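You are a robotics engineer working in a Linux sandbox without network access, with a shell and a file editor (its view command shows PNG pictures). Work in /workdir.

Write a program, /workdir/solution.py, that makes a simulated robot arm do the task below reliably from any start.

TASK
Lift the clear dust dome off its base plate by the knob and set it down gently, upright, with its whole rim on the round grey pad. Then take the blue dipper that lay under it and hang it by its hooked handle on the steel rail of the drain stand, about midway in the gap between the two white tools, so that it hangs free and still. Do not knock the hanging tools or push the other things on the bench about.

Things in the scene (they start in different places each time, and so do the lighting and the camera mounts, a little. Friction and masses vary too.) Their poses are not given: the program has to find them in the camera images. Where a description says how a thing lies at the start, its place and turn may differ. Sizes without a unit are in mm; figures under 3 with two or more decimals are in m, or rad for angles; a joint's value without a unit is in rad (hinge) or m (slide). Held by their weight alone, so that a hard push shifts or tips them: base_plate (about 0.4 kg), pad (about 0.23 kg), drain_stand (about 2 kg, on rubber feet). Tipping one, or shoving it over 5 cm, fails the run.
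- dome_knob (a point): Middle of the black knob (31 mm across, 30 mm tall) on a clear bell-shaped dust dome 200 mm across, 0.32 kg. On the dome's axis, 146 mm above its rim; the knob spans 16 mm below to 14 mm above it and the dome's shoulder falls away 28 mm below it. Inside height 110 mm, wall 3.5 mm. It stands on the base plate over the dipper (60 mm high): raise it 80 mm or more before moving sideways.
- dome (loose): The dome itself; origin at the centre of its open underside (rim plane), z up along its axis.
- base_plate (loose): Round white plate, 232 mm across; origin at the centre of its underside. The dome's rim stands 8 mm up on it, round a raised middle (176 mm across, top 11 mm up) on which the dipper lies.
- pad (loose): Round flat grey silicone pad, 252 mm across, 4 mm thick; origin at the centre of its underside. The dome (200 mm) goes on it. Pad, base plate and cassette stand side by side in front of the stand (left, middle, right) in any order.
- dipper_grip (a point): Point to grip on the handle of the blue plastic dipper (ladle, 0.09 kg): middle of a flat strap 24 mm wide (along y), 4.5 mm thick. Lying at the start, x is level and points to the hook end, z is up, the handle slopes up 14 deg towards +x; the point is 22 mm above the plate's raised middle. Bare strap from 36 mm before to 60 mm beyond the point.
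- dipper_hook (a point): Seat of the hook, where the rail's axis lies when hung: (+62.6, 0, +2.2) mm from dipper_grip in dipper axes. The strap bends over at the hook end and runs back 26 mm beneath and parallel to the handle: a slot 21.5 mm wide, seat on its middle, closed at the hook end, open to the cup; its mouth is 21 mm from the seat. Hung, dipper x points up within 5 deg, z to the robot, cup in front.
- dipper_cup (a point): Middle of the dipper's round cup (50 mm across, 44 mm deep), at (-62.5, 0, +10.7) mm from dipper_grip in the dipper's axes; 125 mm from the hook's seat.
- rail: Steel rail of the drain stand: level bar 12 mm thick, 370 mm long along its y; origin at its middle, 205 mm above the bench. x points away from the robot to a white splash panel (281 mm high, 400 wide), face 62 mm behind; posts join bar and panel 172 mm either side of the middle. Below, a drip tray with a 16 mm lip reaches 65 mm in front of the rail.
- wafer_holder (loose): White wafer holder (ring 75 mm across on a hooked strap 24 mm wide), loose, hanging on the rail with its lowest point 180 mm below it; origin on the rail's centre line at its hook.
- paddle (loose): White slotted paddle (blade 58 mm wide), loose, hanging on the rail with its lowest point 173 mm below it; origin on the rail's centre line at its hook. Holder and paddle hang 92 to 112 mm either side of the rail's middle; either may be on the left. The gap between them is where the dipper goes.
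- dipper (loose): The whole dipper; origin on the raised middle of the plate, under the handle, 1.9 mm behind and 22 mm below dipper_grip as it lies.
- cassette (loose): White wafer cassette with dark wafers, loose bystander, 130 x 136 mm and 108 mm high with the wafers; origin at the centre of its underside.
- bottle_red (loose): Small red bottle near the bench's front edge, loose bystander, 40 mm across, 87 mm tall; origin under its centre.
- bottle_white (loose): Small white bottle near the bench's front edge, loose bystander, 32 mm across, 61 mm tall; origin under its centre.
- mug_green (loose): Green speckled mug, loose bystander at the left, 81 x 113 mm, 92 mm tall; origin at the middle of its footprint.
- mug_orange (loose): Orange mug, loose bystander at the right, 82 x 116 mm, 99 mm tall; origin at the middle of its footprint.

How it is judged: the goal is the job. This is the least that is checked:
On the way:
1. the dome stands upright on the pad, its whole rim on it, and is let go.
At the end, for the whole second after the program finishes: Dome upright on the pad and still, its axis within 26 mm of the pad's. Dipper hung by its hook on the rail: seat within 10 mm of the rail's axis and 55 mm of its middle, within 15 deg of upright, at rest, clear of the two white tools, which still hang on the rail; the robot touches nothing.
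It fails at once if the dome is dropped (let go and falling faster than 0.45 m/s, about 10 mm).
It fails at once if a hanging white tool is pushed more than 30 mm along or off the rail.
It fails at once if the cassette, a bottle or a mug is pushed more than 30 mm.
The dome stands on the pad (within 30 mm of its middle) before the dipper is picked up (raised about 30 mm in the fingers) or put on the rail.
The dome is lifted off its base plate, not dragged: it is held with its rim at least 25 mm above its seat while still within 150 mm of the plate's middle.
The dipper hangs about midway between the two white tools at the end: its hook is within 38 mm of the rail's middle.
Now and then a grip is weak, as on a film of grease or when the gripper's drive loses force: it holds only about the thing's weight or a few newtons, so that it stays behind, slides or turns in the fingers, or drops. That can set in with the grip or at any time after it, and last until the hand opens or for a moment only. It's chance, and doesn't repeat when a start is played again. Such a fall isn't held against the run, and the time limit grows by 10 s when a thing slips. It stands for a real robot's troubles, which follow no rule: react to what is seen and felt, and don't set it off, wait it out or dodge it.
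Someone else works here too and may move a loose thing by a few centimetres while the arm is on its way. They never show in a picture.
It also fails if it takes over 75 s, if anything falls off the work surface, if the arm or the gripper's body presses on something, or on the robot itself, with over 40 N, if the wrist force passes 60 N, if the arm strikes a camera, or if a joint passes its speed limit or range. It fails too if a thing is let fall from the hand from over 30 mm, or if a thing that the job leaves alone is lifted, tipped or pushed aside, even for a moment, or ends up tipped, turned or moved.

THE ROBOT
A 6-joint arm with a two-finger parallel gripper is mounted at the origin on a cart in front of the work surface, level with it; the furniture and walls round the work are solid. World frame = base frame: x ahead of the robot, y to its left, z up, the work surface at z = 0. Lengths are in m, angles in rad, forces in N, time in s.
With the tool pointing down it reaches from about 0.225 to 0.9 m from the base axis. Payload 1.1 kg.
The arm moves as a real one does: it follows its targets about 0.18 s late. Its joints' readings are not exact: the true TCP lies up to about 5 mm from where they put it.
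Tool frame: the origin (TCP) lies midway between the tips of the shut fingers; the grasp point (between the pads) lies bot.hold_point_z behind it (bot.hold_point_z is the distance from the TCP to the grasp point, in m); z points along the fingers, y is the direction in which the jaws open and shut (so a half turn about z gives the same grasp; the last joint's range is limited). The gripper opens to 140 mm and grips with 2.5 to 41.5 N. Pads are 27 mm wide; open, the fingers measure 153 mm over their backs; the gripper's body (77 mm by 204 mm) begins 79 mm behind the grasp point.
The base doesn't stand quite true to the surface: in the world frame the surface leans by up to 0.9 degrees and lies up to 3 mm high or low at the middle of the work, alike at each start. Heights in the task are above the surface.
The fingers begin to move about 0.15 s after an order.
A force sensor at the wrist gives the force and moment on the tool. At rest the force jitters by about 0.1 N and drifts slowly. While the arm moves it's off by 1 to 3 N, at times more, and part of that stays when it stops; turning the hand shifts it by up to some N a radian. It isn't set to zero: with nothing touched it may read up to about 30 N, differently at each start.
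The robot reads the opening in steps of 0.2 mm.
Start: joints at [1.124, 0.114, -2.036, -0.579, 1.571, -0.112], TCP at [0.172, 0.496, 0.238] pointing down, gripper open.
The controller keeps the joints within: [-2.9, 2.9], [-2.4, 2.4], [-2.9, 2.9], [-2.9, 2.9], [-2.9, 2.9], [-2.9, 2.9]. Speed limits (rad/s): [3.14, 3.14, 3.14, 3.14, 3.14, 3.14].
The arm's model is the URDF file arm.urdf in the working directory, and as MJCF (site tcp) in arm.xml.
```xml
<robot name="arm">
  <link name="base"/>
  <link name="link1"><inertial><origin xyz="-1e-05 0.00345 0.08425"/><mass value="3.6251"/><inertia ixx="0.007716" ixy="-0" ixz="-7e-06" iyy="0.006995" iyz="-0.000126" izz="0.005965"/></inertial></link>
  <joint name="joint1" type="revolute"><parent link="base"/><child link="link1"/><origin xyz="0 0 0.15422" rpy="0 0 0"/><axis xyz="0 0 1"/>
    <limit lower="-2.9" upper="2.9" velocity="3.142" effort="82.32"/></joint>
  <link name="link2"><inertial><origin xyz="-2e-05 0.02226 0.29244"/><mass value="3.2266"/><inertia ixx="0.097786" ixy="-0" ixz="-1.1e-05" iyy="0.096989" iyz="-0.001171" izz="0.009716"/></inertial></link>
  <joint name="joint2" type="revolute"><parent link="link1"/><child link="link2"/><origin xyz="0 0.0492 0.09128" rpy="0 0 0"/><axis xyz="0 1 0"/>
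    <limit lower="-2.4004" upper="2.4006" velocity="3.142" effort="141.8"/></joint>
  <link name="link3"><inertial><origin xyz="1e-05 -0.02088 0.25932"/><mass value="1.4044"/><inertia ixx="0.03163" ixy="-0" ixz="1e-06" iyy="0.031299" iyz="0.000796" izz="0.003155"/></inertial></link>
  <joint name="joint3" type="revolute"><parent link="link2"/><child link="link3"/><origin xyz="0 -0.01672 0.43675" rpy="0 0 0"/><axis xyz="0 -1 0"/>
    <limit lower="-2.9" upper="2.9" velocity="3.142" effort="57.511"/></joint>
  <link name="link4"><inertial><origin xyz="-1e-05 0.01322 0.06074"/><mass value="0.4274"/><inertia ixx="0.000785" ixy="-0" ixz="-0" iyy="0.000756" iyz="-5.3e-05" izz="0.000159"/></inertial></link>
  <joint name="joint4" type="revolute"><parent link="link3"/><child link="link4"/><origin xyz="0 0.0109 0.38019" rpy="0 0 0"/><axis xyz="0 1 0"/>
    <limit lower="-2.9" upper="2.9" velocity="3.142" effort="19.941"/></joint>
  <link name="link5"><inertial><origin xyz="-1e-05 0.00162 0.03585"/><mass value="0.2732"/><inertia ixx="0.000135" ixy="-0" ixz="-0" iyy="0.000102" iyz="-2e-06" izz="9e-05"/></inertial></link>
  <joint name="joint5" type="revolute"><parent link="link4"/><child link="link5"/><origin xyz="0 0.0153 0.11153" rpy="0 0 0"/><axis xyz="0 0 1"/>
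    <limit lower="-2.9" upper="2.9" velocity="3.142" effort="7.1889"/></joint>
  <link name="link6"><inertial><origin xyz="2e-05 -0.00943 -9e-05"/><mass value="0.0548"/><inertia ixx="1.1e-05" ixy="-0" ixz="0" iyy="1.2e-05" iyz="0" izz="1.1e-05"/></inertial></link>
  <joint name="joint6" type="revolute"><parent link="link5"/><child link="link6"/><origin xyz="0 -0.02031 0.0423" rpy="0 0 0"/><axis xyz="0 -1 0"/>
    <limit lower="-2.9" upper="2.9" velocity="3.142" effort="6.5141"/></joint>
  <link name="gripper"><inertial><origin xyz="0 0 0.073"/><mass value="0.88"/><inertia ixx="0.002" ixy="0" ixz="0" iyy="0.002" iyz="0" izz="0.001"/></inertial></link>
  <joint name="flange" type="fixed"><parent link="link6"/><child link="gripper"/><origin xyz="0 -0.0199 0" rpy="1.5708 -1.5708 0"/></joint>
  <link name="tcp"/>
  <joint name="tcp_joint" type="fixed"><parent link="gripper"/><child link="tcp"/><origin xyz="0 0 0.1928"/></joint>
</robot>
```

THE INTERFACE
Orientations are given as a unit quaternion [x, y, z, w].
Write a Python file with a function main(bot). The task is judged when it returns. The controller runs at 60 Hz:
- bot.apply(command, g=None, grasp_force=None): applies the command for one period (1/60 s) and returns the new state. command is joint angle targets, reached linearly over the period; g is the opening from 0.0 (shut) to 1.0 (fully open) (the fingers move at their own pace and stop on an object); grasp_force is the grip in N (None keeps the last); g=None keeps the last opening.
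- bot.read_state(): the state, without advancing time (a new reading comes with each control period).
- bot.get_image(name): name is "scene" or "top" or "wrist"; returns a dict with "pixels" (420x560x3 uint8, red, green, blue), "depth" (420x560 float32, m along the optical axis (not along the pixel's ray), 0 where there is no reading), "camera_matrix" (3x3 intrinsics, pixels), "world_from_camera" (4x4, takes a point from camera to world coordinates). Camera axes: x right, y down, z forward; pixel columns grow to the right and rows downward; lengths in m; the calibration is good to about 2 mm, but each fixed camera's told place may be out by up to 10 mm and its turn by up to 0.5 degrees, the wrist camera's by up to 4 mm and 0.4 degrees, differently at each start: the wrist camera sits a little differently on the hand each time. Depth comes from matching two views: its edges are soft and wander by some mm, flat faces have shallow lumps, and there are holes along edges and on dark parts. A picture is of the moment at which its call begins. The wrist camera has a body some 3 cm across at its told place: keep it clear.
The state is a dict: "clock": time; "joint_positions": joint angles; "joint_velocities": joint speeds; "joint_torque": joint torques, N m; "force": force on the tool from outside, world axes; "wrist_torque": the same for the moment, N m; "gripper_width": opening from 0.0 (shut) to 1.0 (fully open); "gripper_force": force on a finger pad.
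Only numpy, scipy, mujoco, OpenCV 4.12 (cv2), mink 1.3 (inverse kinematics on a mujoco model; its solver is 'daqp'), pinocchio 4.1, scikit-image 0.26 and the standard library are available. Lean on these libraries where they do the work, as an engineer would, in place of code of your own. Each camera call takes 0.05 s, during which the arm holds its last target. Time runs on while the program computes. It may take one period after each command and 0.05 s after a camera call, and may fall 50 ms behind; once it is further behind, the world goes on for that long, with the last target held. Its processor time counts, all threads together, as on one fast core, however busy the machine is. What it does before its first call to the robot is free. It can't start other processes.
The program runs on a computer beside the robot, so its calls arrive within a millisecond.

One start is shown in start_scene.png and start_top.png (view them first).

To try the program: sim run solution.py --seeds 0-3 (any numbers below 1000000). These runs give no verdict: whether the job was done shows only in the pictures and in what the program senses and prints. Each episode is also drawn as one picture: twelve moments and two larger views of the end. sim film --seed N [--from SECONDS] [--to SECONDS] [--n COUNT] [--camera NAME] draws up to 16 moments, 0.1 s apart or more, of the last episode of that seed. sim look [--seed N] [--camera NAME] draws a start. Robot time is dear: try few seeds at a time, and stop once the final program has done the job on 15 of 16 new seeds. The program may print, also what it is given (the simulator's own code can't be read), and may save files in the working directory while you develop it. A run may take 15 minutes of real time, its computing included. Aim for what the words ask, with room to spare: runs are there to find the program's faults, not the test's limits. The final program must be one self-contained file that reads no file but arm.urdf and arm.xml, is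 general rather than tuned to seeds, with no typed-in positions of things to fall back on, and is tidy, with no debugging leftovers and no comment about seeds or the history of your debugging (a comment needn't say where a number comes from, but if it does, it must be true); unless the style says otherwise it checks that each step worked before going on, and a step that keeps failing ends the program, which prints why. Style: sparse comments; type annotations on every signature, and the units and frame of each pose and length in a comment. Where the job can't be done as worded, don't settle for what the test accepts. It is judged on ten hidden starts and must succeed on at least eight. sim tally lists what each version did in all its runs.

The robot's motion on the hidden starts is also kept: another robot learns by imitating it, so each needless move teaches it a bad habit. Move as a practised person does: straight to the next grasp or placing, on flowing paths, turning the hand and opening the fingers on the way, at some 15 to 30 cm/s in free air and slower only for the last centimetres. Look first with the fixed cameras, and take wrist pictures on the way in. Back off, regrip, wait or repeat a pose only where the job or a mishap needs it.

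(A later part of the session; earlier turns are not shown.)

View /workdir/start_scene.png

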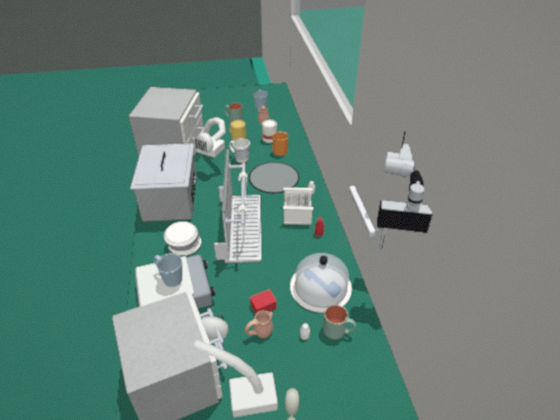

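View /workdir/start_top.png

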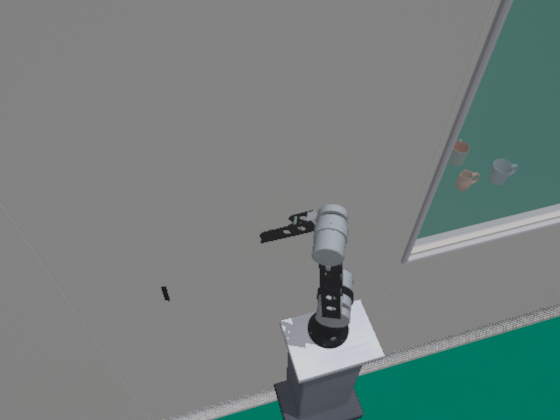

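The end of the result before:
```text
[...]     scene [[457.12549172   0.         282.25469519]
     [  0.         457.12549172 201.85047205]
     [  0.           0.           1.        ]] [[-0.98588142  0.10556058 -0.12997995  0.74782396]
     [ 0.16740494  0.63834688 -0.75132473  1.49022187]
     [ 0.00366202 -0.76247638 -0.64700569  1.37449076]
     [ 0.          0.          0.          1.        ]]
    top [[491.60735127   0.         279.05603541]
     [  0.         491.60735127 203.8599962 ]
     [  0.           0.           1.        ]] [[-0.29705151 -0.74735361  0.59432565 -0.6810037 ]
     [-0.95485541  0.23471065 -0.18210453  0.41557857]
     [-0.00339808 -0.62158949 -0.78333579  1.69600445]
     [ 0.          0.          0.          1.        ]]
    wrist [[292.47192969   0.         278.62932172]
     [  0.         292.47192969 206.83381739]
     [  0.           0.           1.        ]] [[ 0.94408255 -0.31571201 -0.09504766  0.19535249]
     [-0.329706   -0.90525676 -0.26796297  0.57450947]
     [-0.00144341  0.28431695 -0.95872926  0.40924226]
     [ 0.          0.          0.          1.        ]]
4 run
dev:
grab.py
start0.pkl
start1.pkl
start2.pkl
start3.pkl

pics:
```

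```bash
cd /workdir; cat > dev/show.py <<'E'
import pickle,sys,cv2,numpy as np
def dvis(d,lo=None,hi=None):
    m=d>0
    lo=np.percentile(d[m],1) if lo is None else lo; hi=np.percentile(d[m],99) if hi is None else hi
    v=cv2.applyColorMap((np.clip((d-lo)/(hi-lo),0,1)*255).astype(np.uint8),cv2.COLORMAP_TURBO); v[~m]=0
    return v
if __name__=="__main__":
    d=pickle.load(open(sys.argv[1],'rb'))
    rows=[np.hstack([d[n]['pixels'][...,::-1] for n in ('scene','top','wrist')]),np.hstack([dvis(d[n]['depth']) for n in ('scene','top','wrist')])]
    cv2.imwrite('dev/v.png',np.vstack(rows))
E
python dev/show.py dev/start0.pkl
```

View /workdir/dev/v.png

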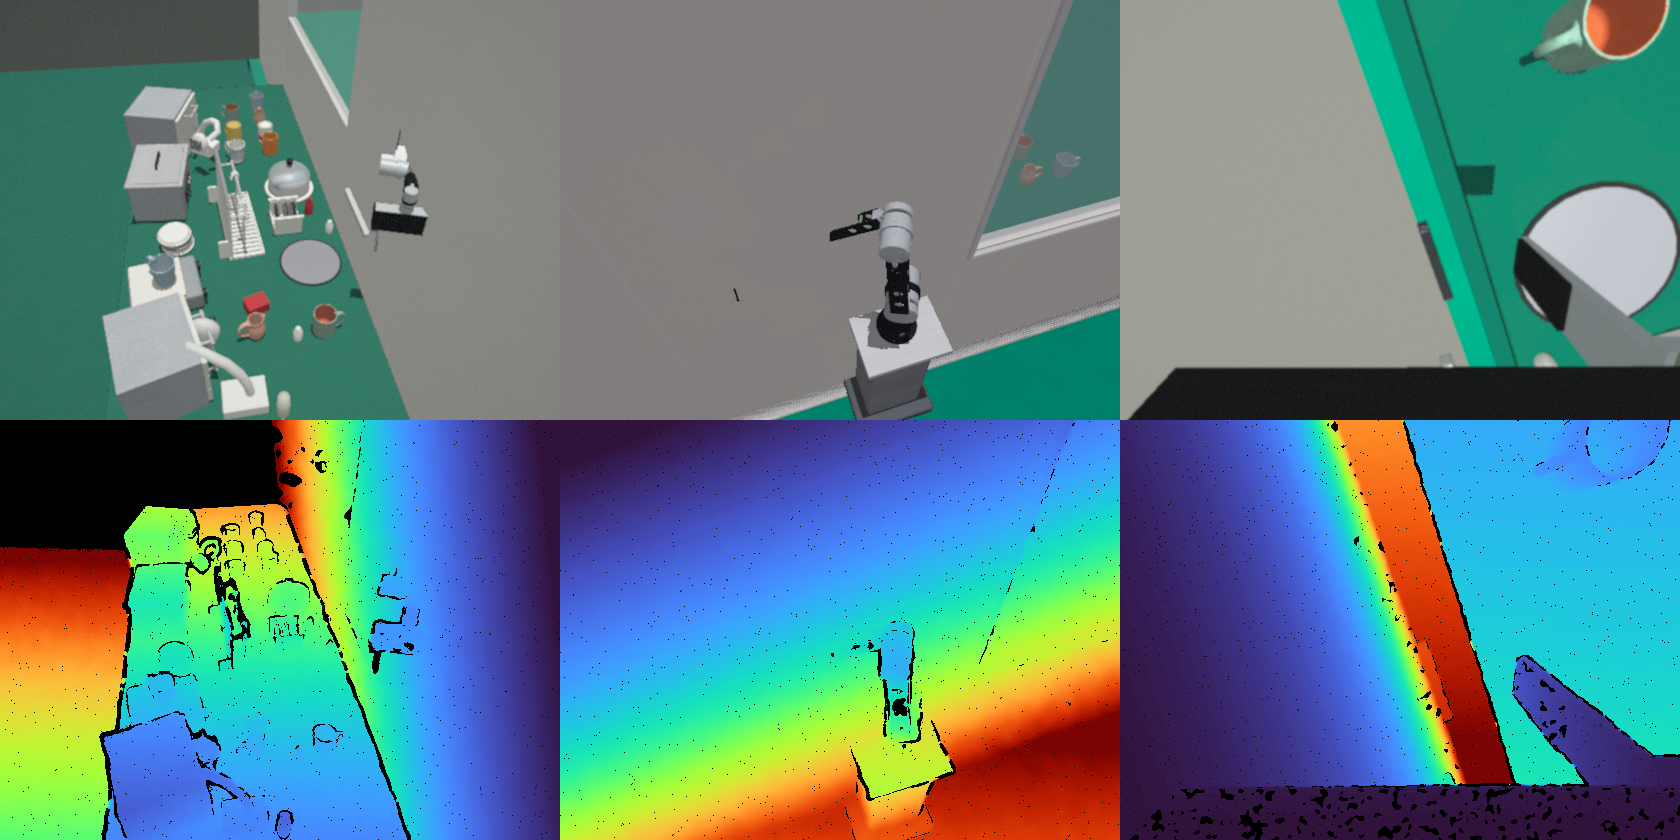

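```bash
cd /workdir; cat > dev/cloud.py <<'E'
import pickle,sys,cv2,numpy as np
def cloud(im):
    K=im['camera_matrix'];T=im['world_from_camera'];d=im['depth']
    v,u=np.mgrid[:420,:560]
    P=np.stack([(u-K[0,2])/K[0,0]*d,(v-K[1,2])/K[1,1]*d,d],-1)@T[:3,:3].T+T[:3,3]
    return P,d>0
def ortho(P,C,ax,rng,res=0.002,flip=1):
    a,b,c=ax
    (a0,a1),(b0,b1)=rng
    W=int((a1-a0)/res);H=int((b1-b0)/res)
    img=np.zeros((H,W,3),np.uint8)
    o=np.argsort(flip*P[:,c]);P=P[o];C=C[o]
    i=((P[:,a]-a0)/res).astype(int);j=((b1-P[:,b])/res).astype(int)
    m=(i>=0)&(i<W-1)&(j>=0)&(j<H-1)
    for di in(0,1):
        for dj in (0,1): img[j[m]+dj,i[m]+di]=C[m][:,::-1]
    return img
E
cat > dev/t.py <<'E'
import sys; sys.path.insert(0,'dev')
from cloud import *
for k in range(4):
  d=pickle.load(open(f'dev/start{k}.pkl','rb'))
  for n,pp in (('scene',[(100,500),(300,500),(400,450)]),('top',[(50,50),(300,100),(50,300),(350,200)]),('wrist',[(100,100),(300,200),(150,270),(150,400)])):
    P,m=cloud(d[n]); print(k,n,[P[p].round(3) for p in pp])
ims=[]
for k in range(4):
  d=pickle.load(open(f'dev/start{k}.pkl','rb'))
  ims.append(cv2.resize(d['scene']['pixels'][130:350,170:390,::-1],None,fx=4,fy=4,interpolation=cv2.INTER_CUBIC))
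cv2.imwrite('dev/v.png',np.vstack([np.hstack(ims[:2]),np.hstack(ims[2:])]))
ims=[]
for k in range(4):
  d=pickle.load(open(f'dev/start{k}.pkl','rb'))
  P,m=cloud(d['scene']); m&=P[...,0]>.22
  col=cv2.applyColorMap((np.clip((P[...,2]+.02)/.3,0,1)*255).astype(np.uint8),cv2.COLORMAP_TURBO)[...,::-1]
  ims.append(np.vstack([ortho(P[m],d['scene']['pixels'][m],(0,1,2),((.1,1.0),(-.6,.7))),ortho(P[m],col[m],(0,1,2),((.1,1.0),(-.6,.7)))]))
cv2.imwrite('dev/v2.png',np.hstack(ims))
E
python dev/t.py
```

View /workdir/dev/v.png

View /workdir/dev/v2.png

```text
0 scene [array([0.122, 0.673, 0.897]), array([0.126, 0.914, 0.503]), array([0.132, 0.92 , 0.027])]
0 top [array([0.066, 0.562, 1.242]), array([0.071, 0.702, 0.474]), array([0.07 , 0.143, 1.154]), array([ 0.075,  0.49 , -0.046])]
0 wrist [array([0.121, 0.61 , 0.267]), array([0.121, 0.497, 0.266]), array([ 0.125,  0.481, -0.743]), array([ 0.342,  0.481, -0.007])]
1 scene [array([0.111, 0.698, 0.885]), array([0.113, 0.912, 0.467]), array([ 0.119,  0.903, -0.046])]
1 top [array([0.073, 0.581, 1.226]), array([0.082, 0.714, 0.457]), array([0.071, 0.162, 1.146]), array([ 0.089,  0.497, -0.057])]
1 wrist [array([0.121, 0.61 , 0.267]), array([0.122, 0.498, 0.267]), array([ 0.125,  0.48 , -0.753]), array([ 0.341,  0.481, -0.005])]
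2 scene [array([0.125, 0.662, 0.858]), array([0.131, 0.906, 0.446]), array([ 0.134,  0.904, -0.073])]
2 top [array([0.061, 0.559, 1.221]), array([0.068, 0.708, 0.466]), array([0.057, 0.143, 1.125]), array([ 0.076,  0.507, -0.07 ])]
2 wrist [array([0.117, 0.612, 0.259]), array([0.119, 0.495, 0.261]), array([ 0.125,  0.48 , -0.749]), array([ 0.341,  0.481, -0.004])]
3 scene [array([0.111, 0.667, 0.879]), array([0.118, 0.909, 0.482]), array([ 0.127,  0.916, -0.002])]
3 top [array([0.073, 0.56 , 1.249]), array([0.085, 0.715, 0.473]), array([0.075, 0.133, 1.148]), array([ 0.094,  0.51 , -0.067])]
3 wrist [array([0.121, 0.61 , 0.267]), array([0.121, 0.497, 0.265]), array([ 0.132,  0.49 , -0.63 ]), array([ 0.342,  0.481, -0.007])]
```

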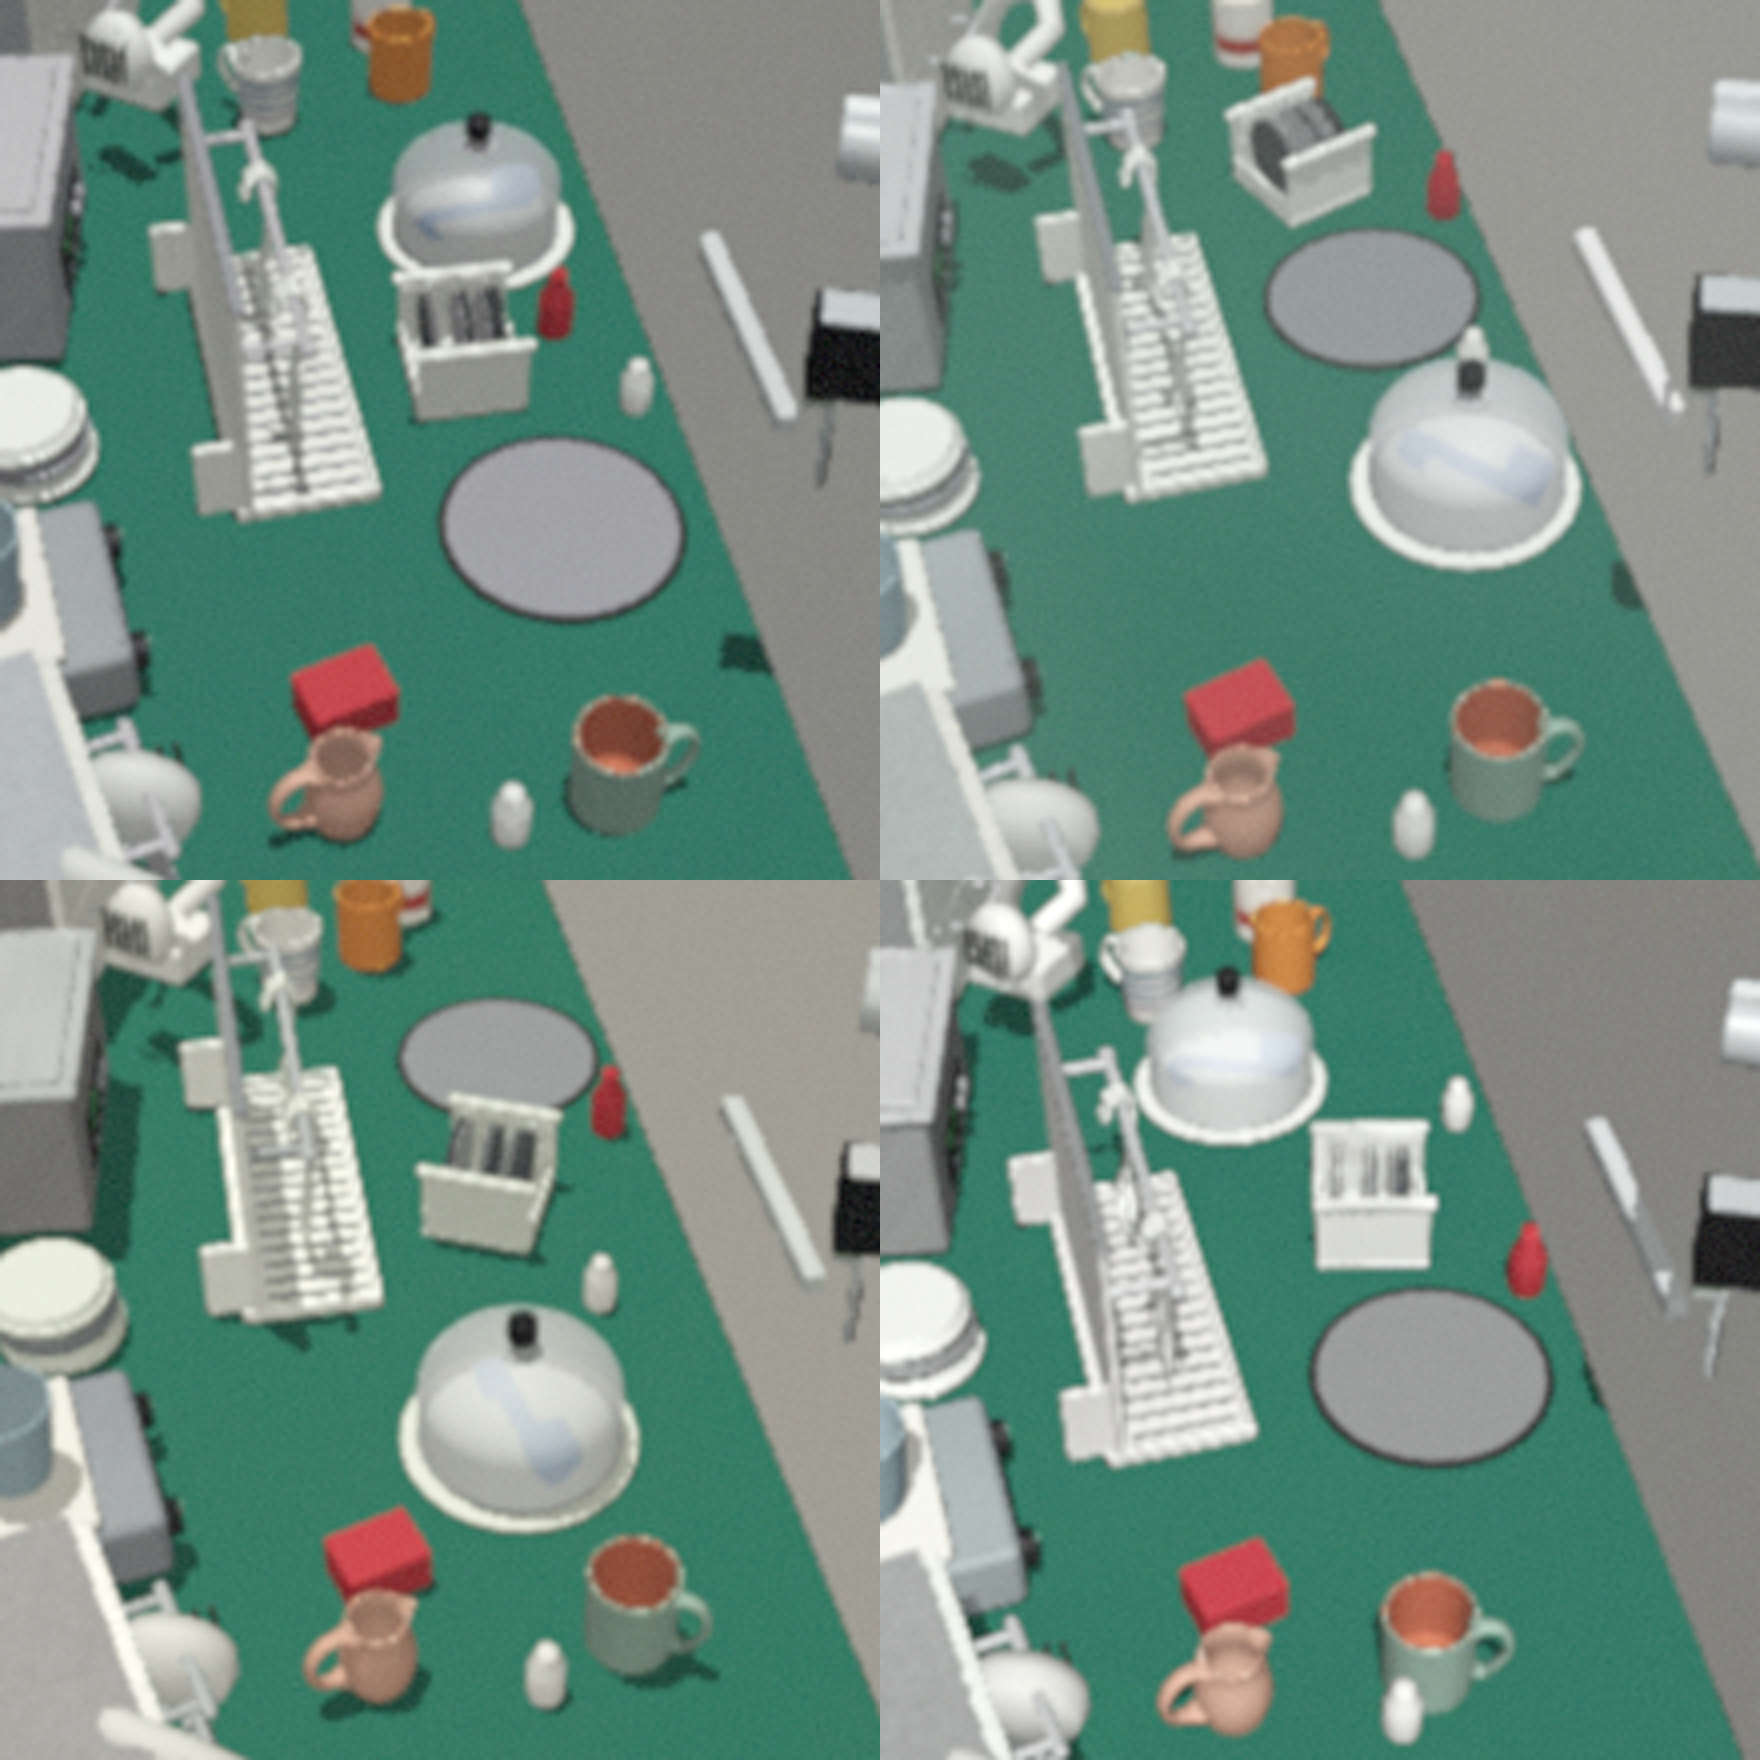

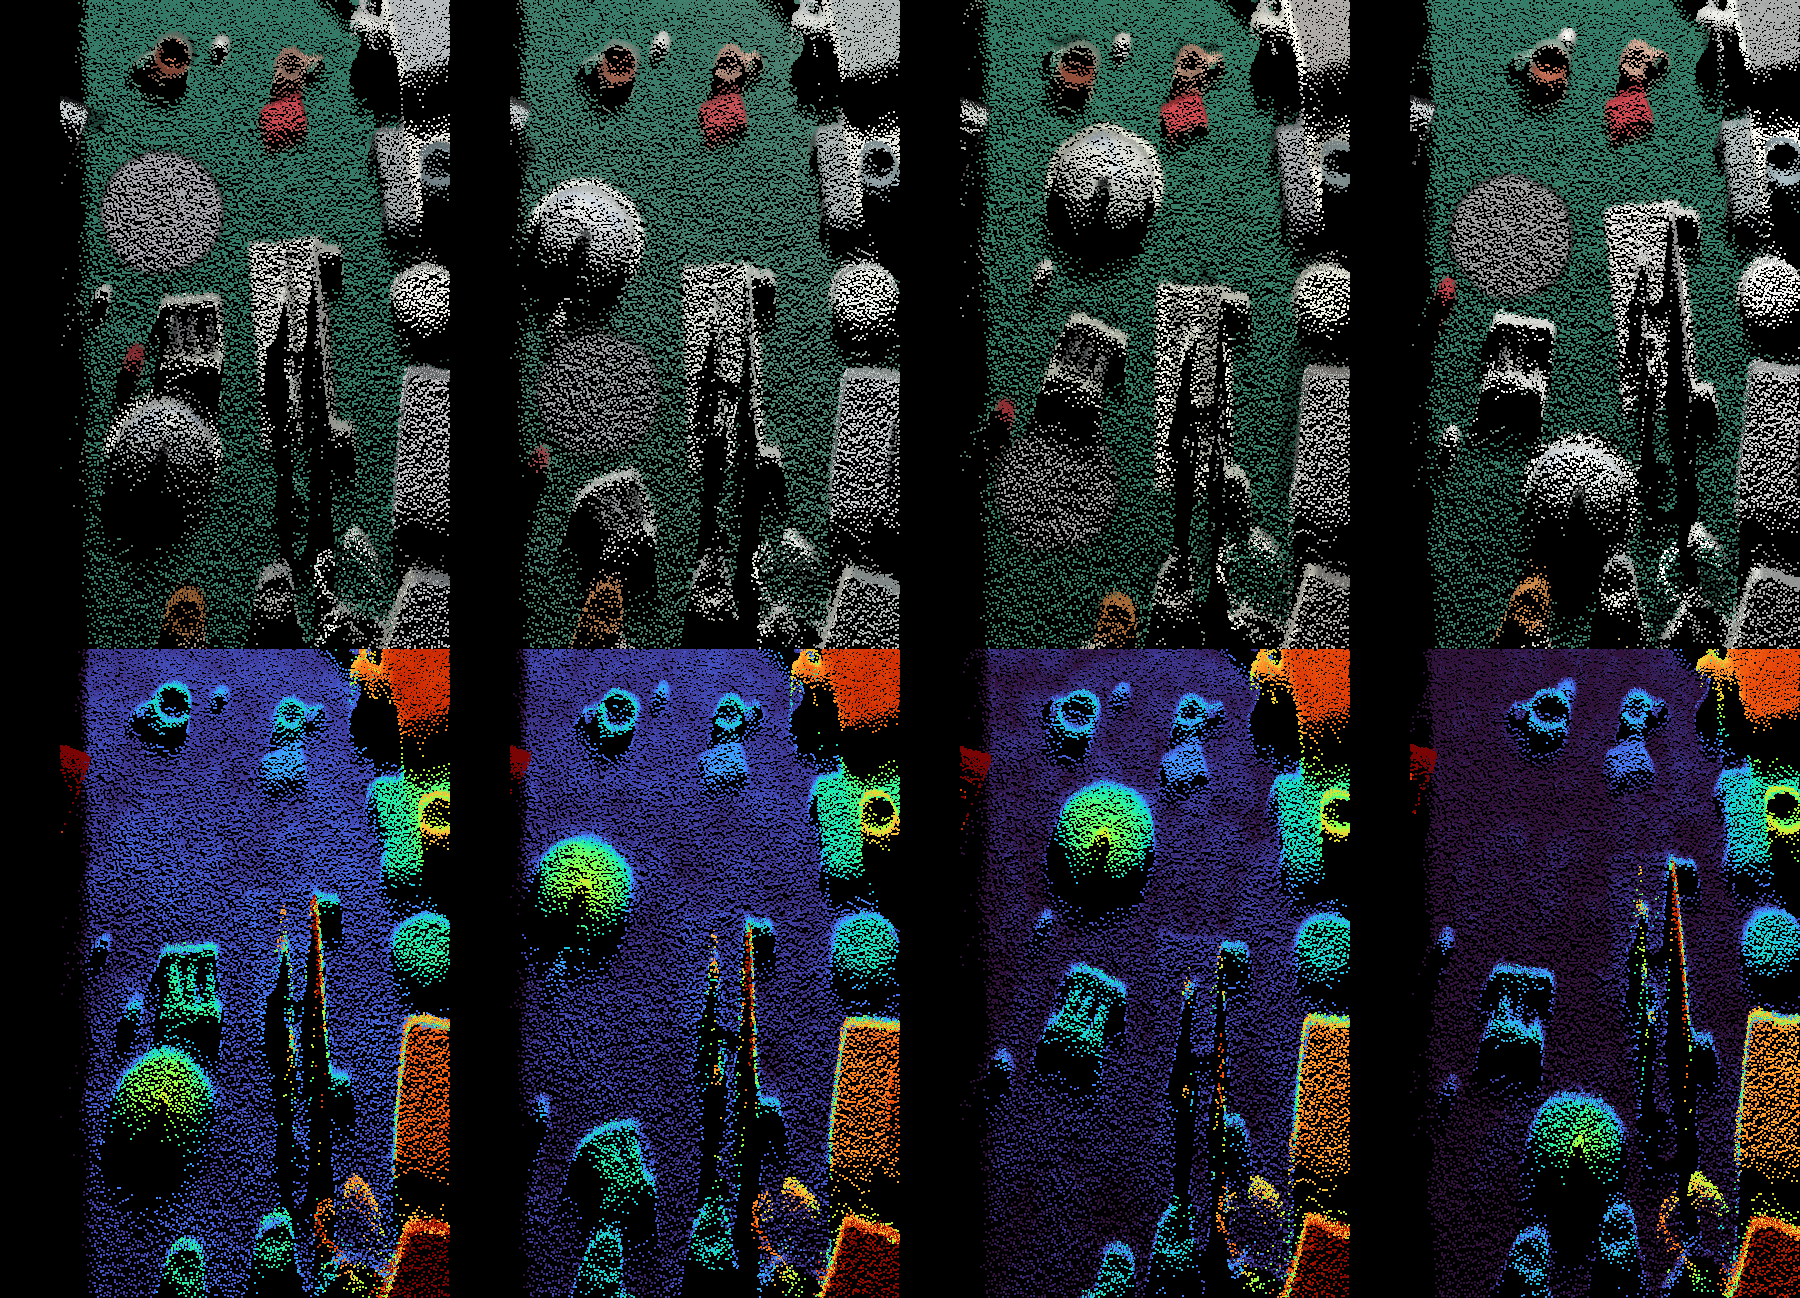

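```bash
cd /workdir; cat > dev/explore.py <<'E'
import numpy as np, pickle, mujoco
from scipy.spatial.transform import Rotation as Ro
from scipy.optimize import least_squares
m=mujoco.MjModel.from_xml_path('arm.xml'); d=mujoco.MjData(m)
def fk(q):
    d.qpos[:]=q; mujoco.mj_kinematics(m,d); return d.site_xpos[0].copy(), d.site_xmat[0].reshape(3,3).copy()
def ik(p,R,q0):
    def f(q):
        a,B=fk(q); return np.r_[a-p,.3*Ro.from_matrix(B@R.T).as_rotvec()]
    return least_squares(f,q0).x
q0=np.array([1.124, 0.114, -2.036, -0.579, 1.571, -0.112])
p0,R0=fk(q0); print(p0,R0)
Rd=fk([0,.114,-2.036,-.579,1.5708,0])[1]; print(Rd)
def R(yaw,pitch): return Ro.from_euler('z',yaw).as_matrix()@Ro.from_euler('y',-pitch).as_matrix()@Rd
poses=[((.36,.25,.33),R(.3,.0),1),((.38,-.1,.33),R(-.3,0.0),.5),((.40,-.2,.24),R(0,0),.3),((.48,0,.33),R(0,.7),.17),((.45,0.2,.40),R(0,.7),0.),((.45,0.3,.35),R(1.57,0),0.),((.55,0.3,.45),R(0,1.2),1.)]
qs=[];q=q0
for p,Rr,g in poses:
    q=ik(np.array(p),Rr,q); qs.append((q,g))
def main(bot):
    log=[];ims=[];q=bot.read_state()['joint_positions']
    for qt,g in qs:
        n=int(60*max(1.2,np.abs(qt-q).max()*1.3))
        for i in range(n+30):
            t=min(1,(i+1)/n); c=q+(qt-q)*(10*t**3-15*t**4+6*t**5)
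            s=bot.apply(c,g,20); log.append((c,g,s))
            if i==n//2: ims.append(dict(state=s,wrist=bot.get_image('wrist'),moving=True))
        q=qt
        ims.append(dict(state=s,moving=False,**{n:bot.get_image(n) for n in('wrist','scene','top')}))
    pickle.dump((log,ims),open('dev/explore.pkl','wb'))
E
sim run dev/explore.py --seeds 0; ls pics; cat > dev/t.py <<'E'
import sys; sys.path.insert(0,'dev')
from show import *
log,ims=pickle.load(open('dev/explore.pkl','rb'))
st=[i for i in ims if not i['moving']]+[ims[2]]
t=[np.vstack([i['wrist']['pixels'][...,::-1],dvis(i['wrist']['depth'],.05,.6)]) for i in st]
cv2.imwrite('dev/v.png',np.vstack([np.hstack(t[:4]),np.hstack(t[4:])]))
t=[cv2.resize(i['scene']['pixels'][20:280,200:460,::-1],None,fx=2,fy=2,interpolation=cv2.INTER_CUBIC) for i in st[:7]]; t.append(t[0]*0)
cv2.imwrite('dev/v2.png',np.vstack([np.hstack(t[:4]),np.hstack(t[4:])]))
E
python dev/t.py
```

View /workdir/dev/v.png

View /workdir/dev/v2.png

```text
seed 0: ran (16.25 s, 0.05 s of it while the program computed)
  peaks (forces smoothed over 0.04 s; joint_speed as a share of its limit): {'wrist_N': 1.79, 'joint_speed': 0.44}
  printed:
    [0.17242834 0.49581317 0.23827384] [[ 3.28580276e-01  9.44476006e-01 -2.75151899e-04]
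     [ 9.44476029e-01 -3.28580312e-01 -9.44700475e-05]
     [-1.79634190e-04 -2.28833379e-04 -9.99999958e-01]]
    [[ 9.99999979e-01 -3.67470129e-06 -2.03673190e-04]
     [-3.67320510e-06 -1.00000000e+00  7.34641021e-06]
     [-2.03673217e-04 -7.34566192e-06 -9.99999979e-01]]
seed 0 drawn, picture: /workdir/pics/film_5_0.png
1 run
film_5_0.png
```

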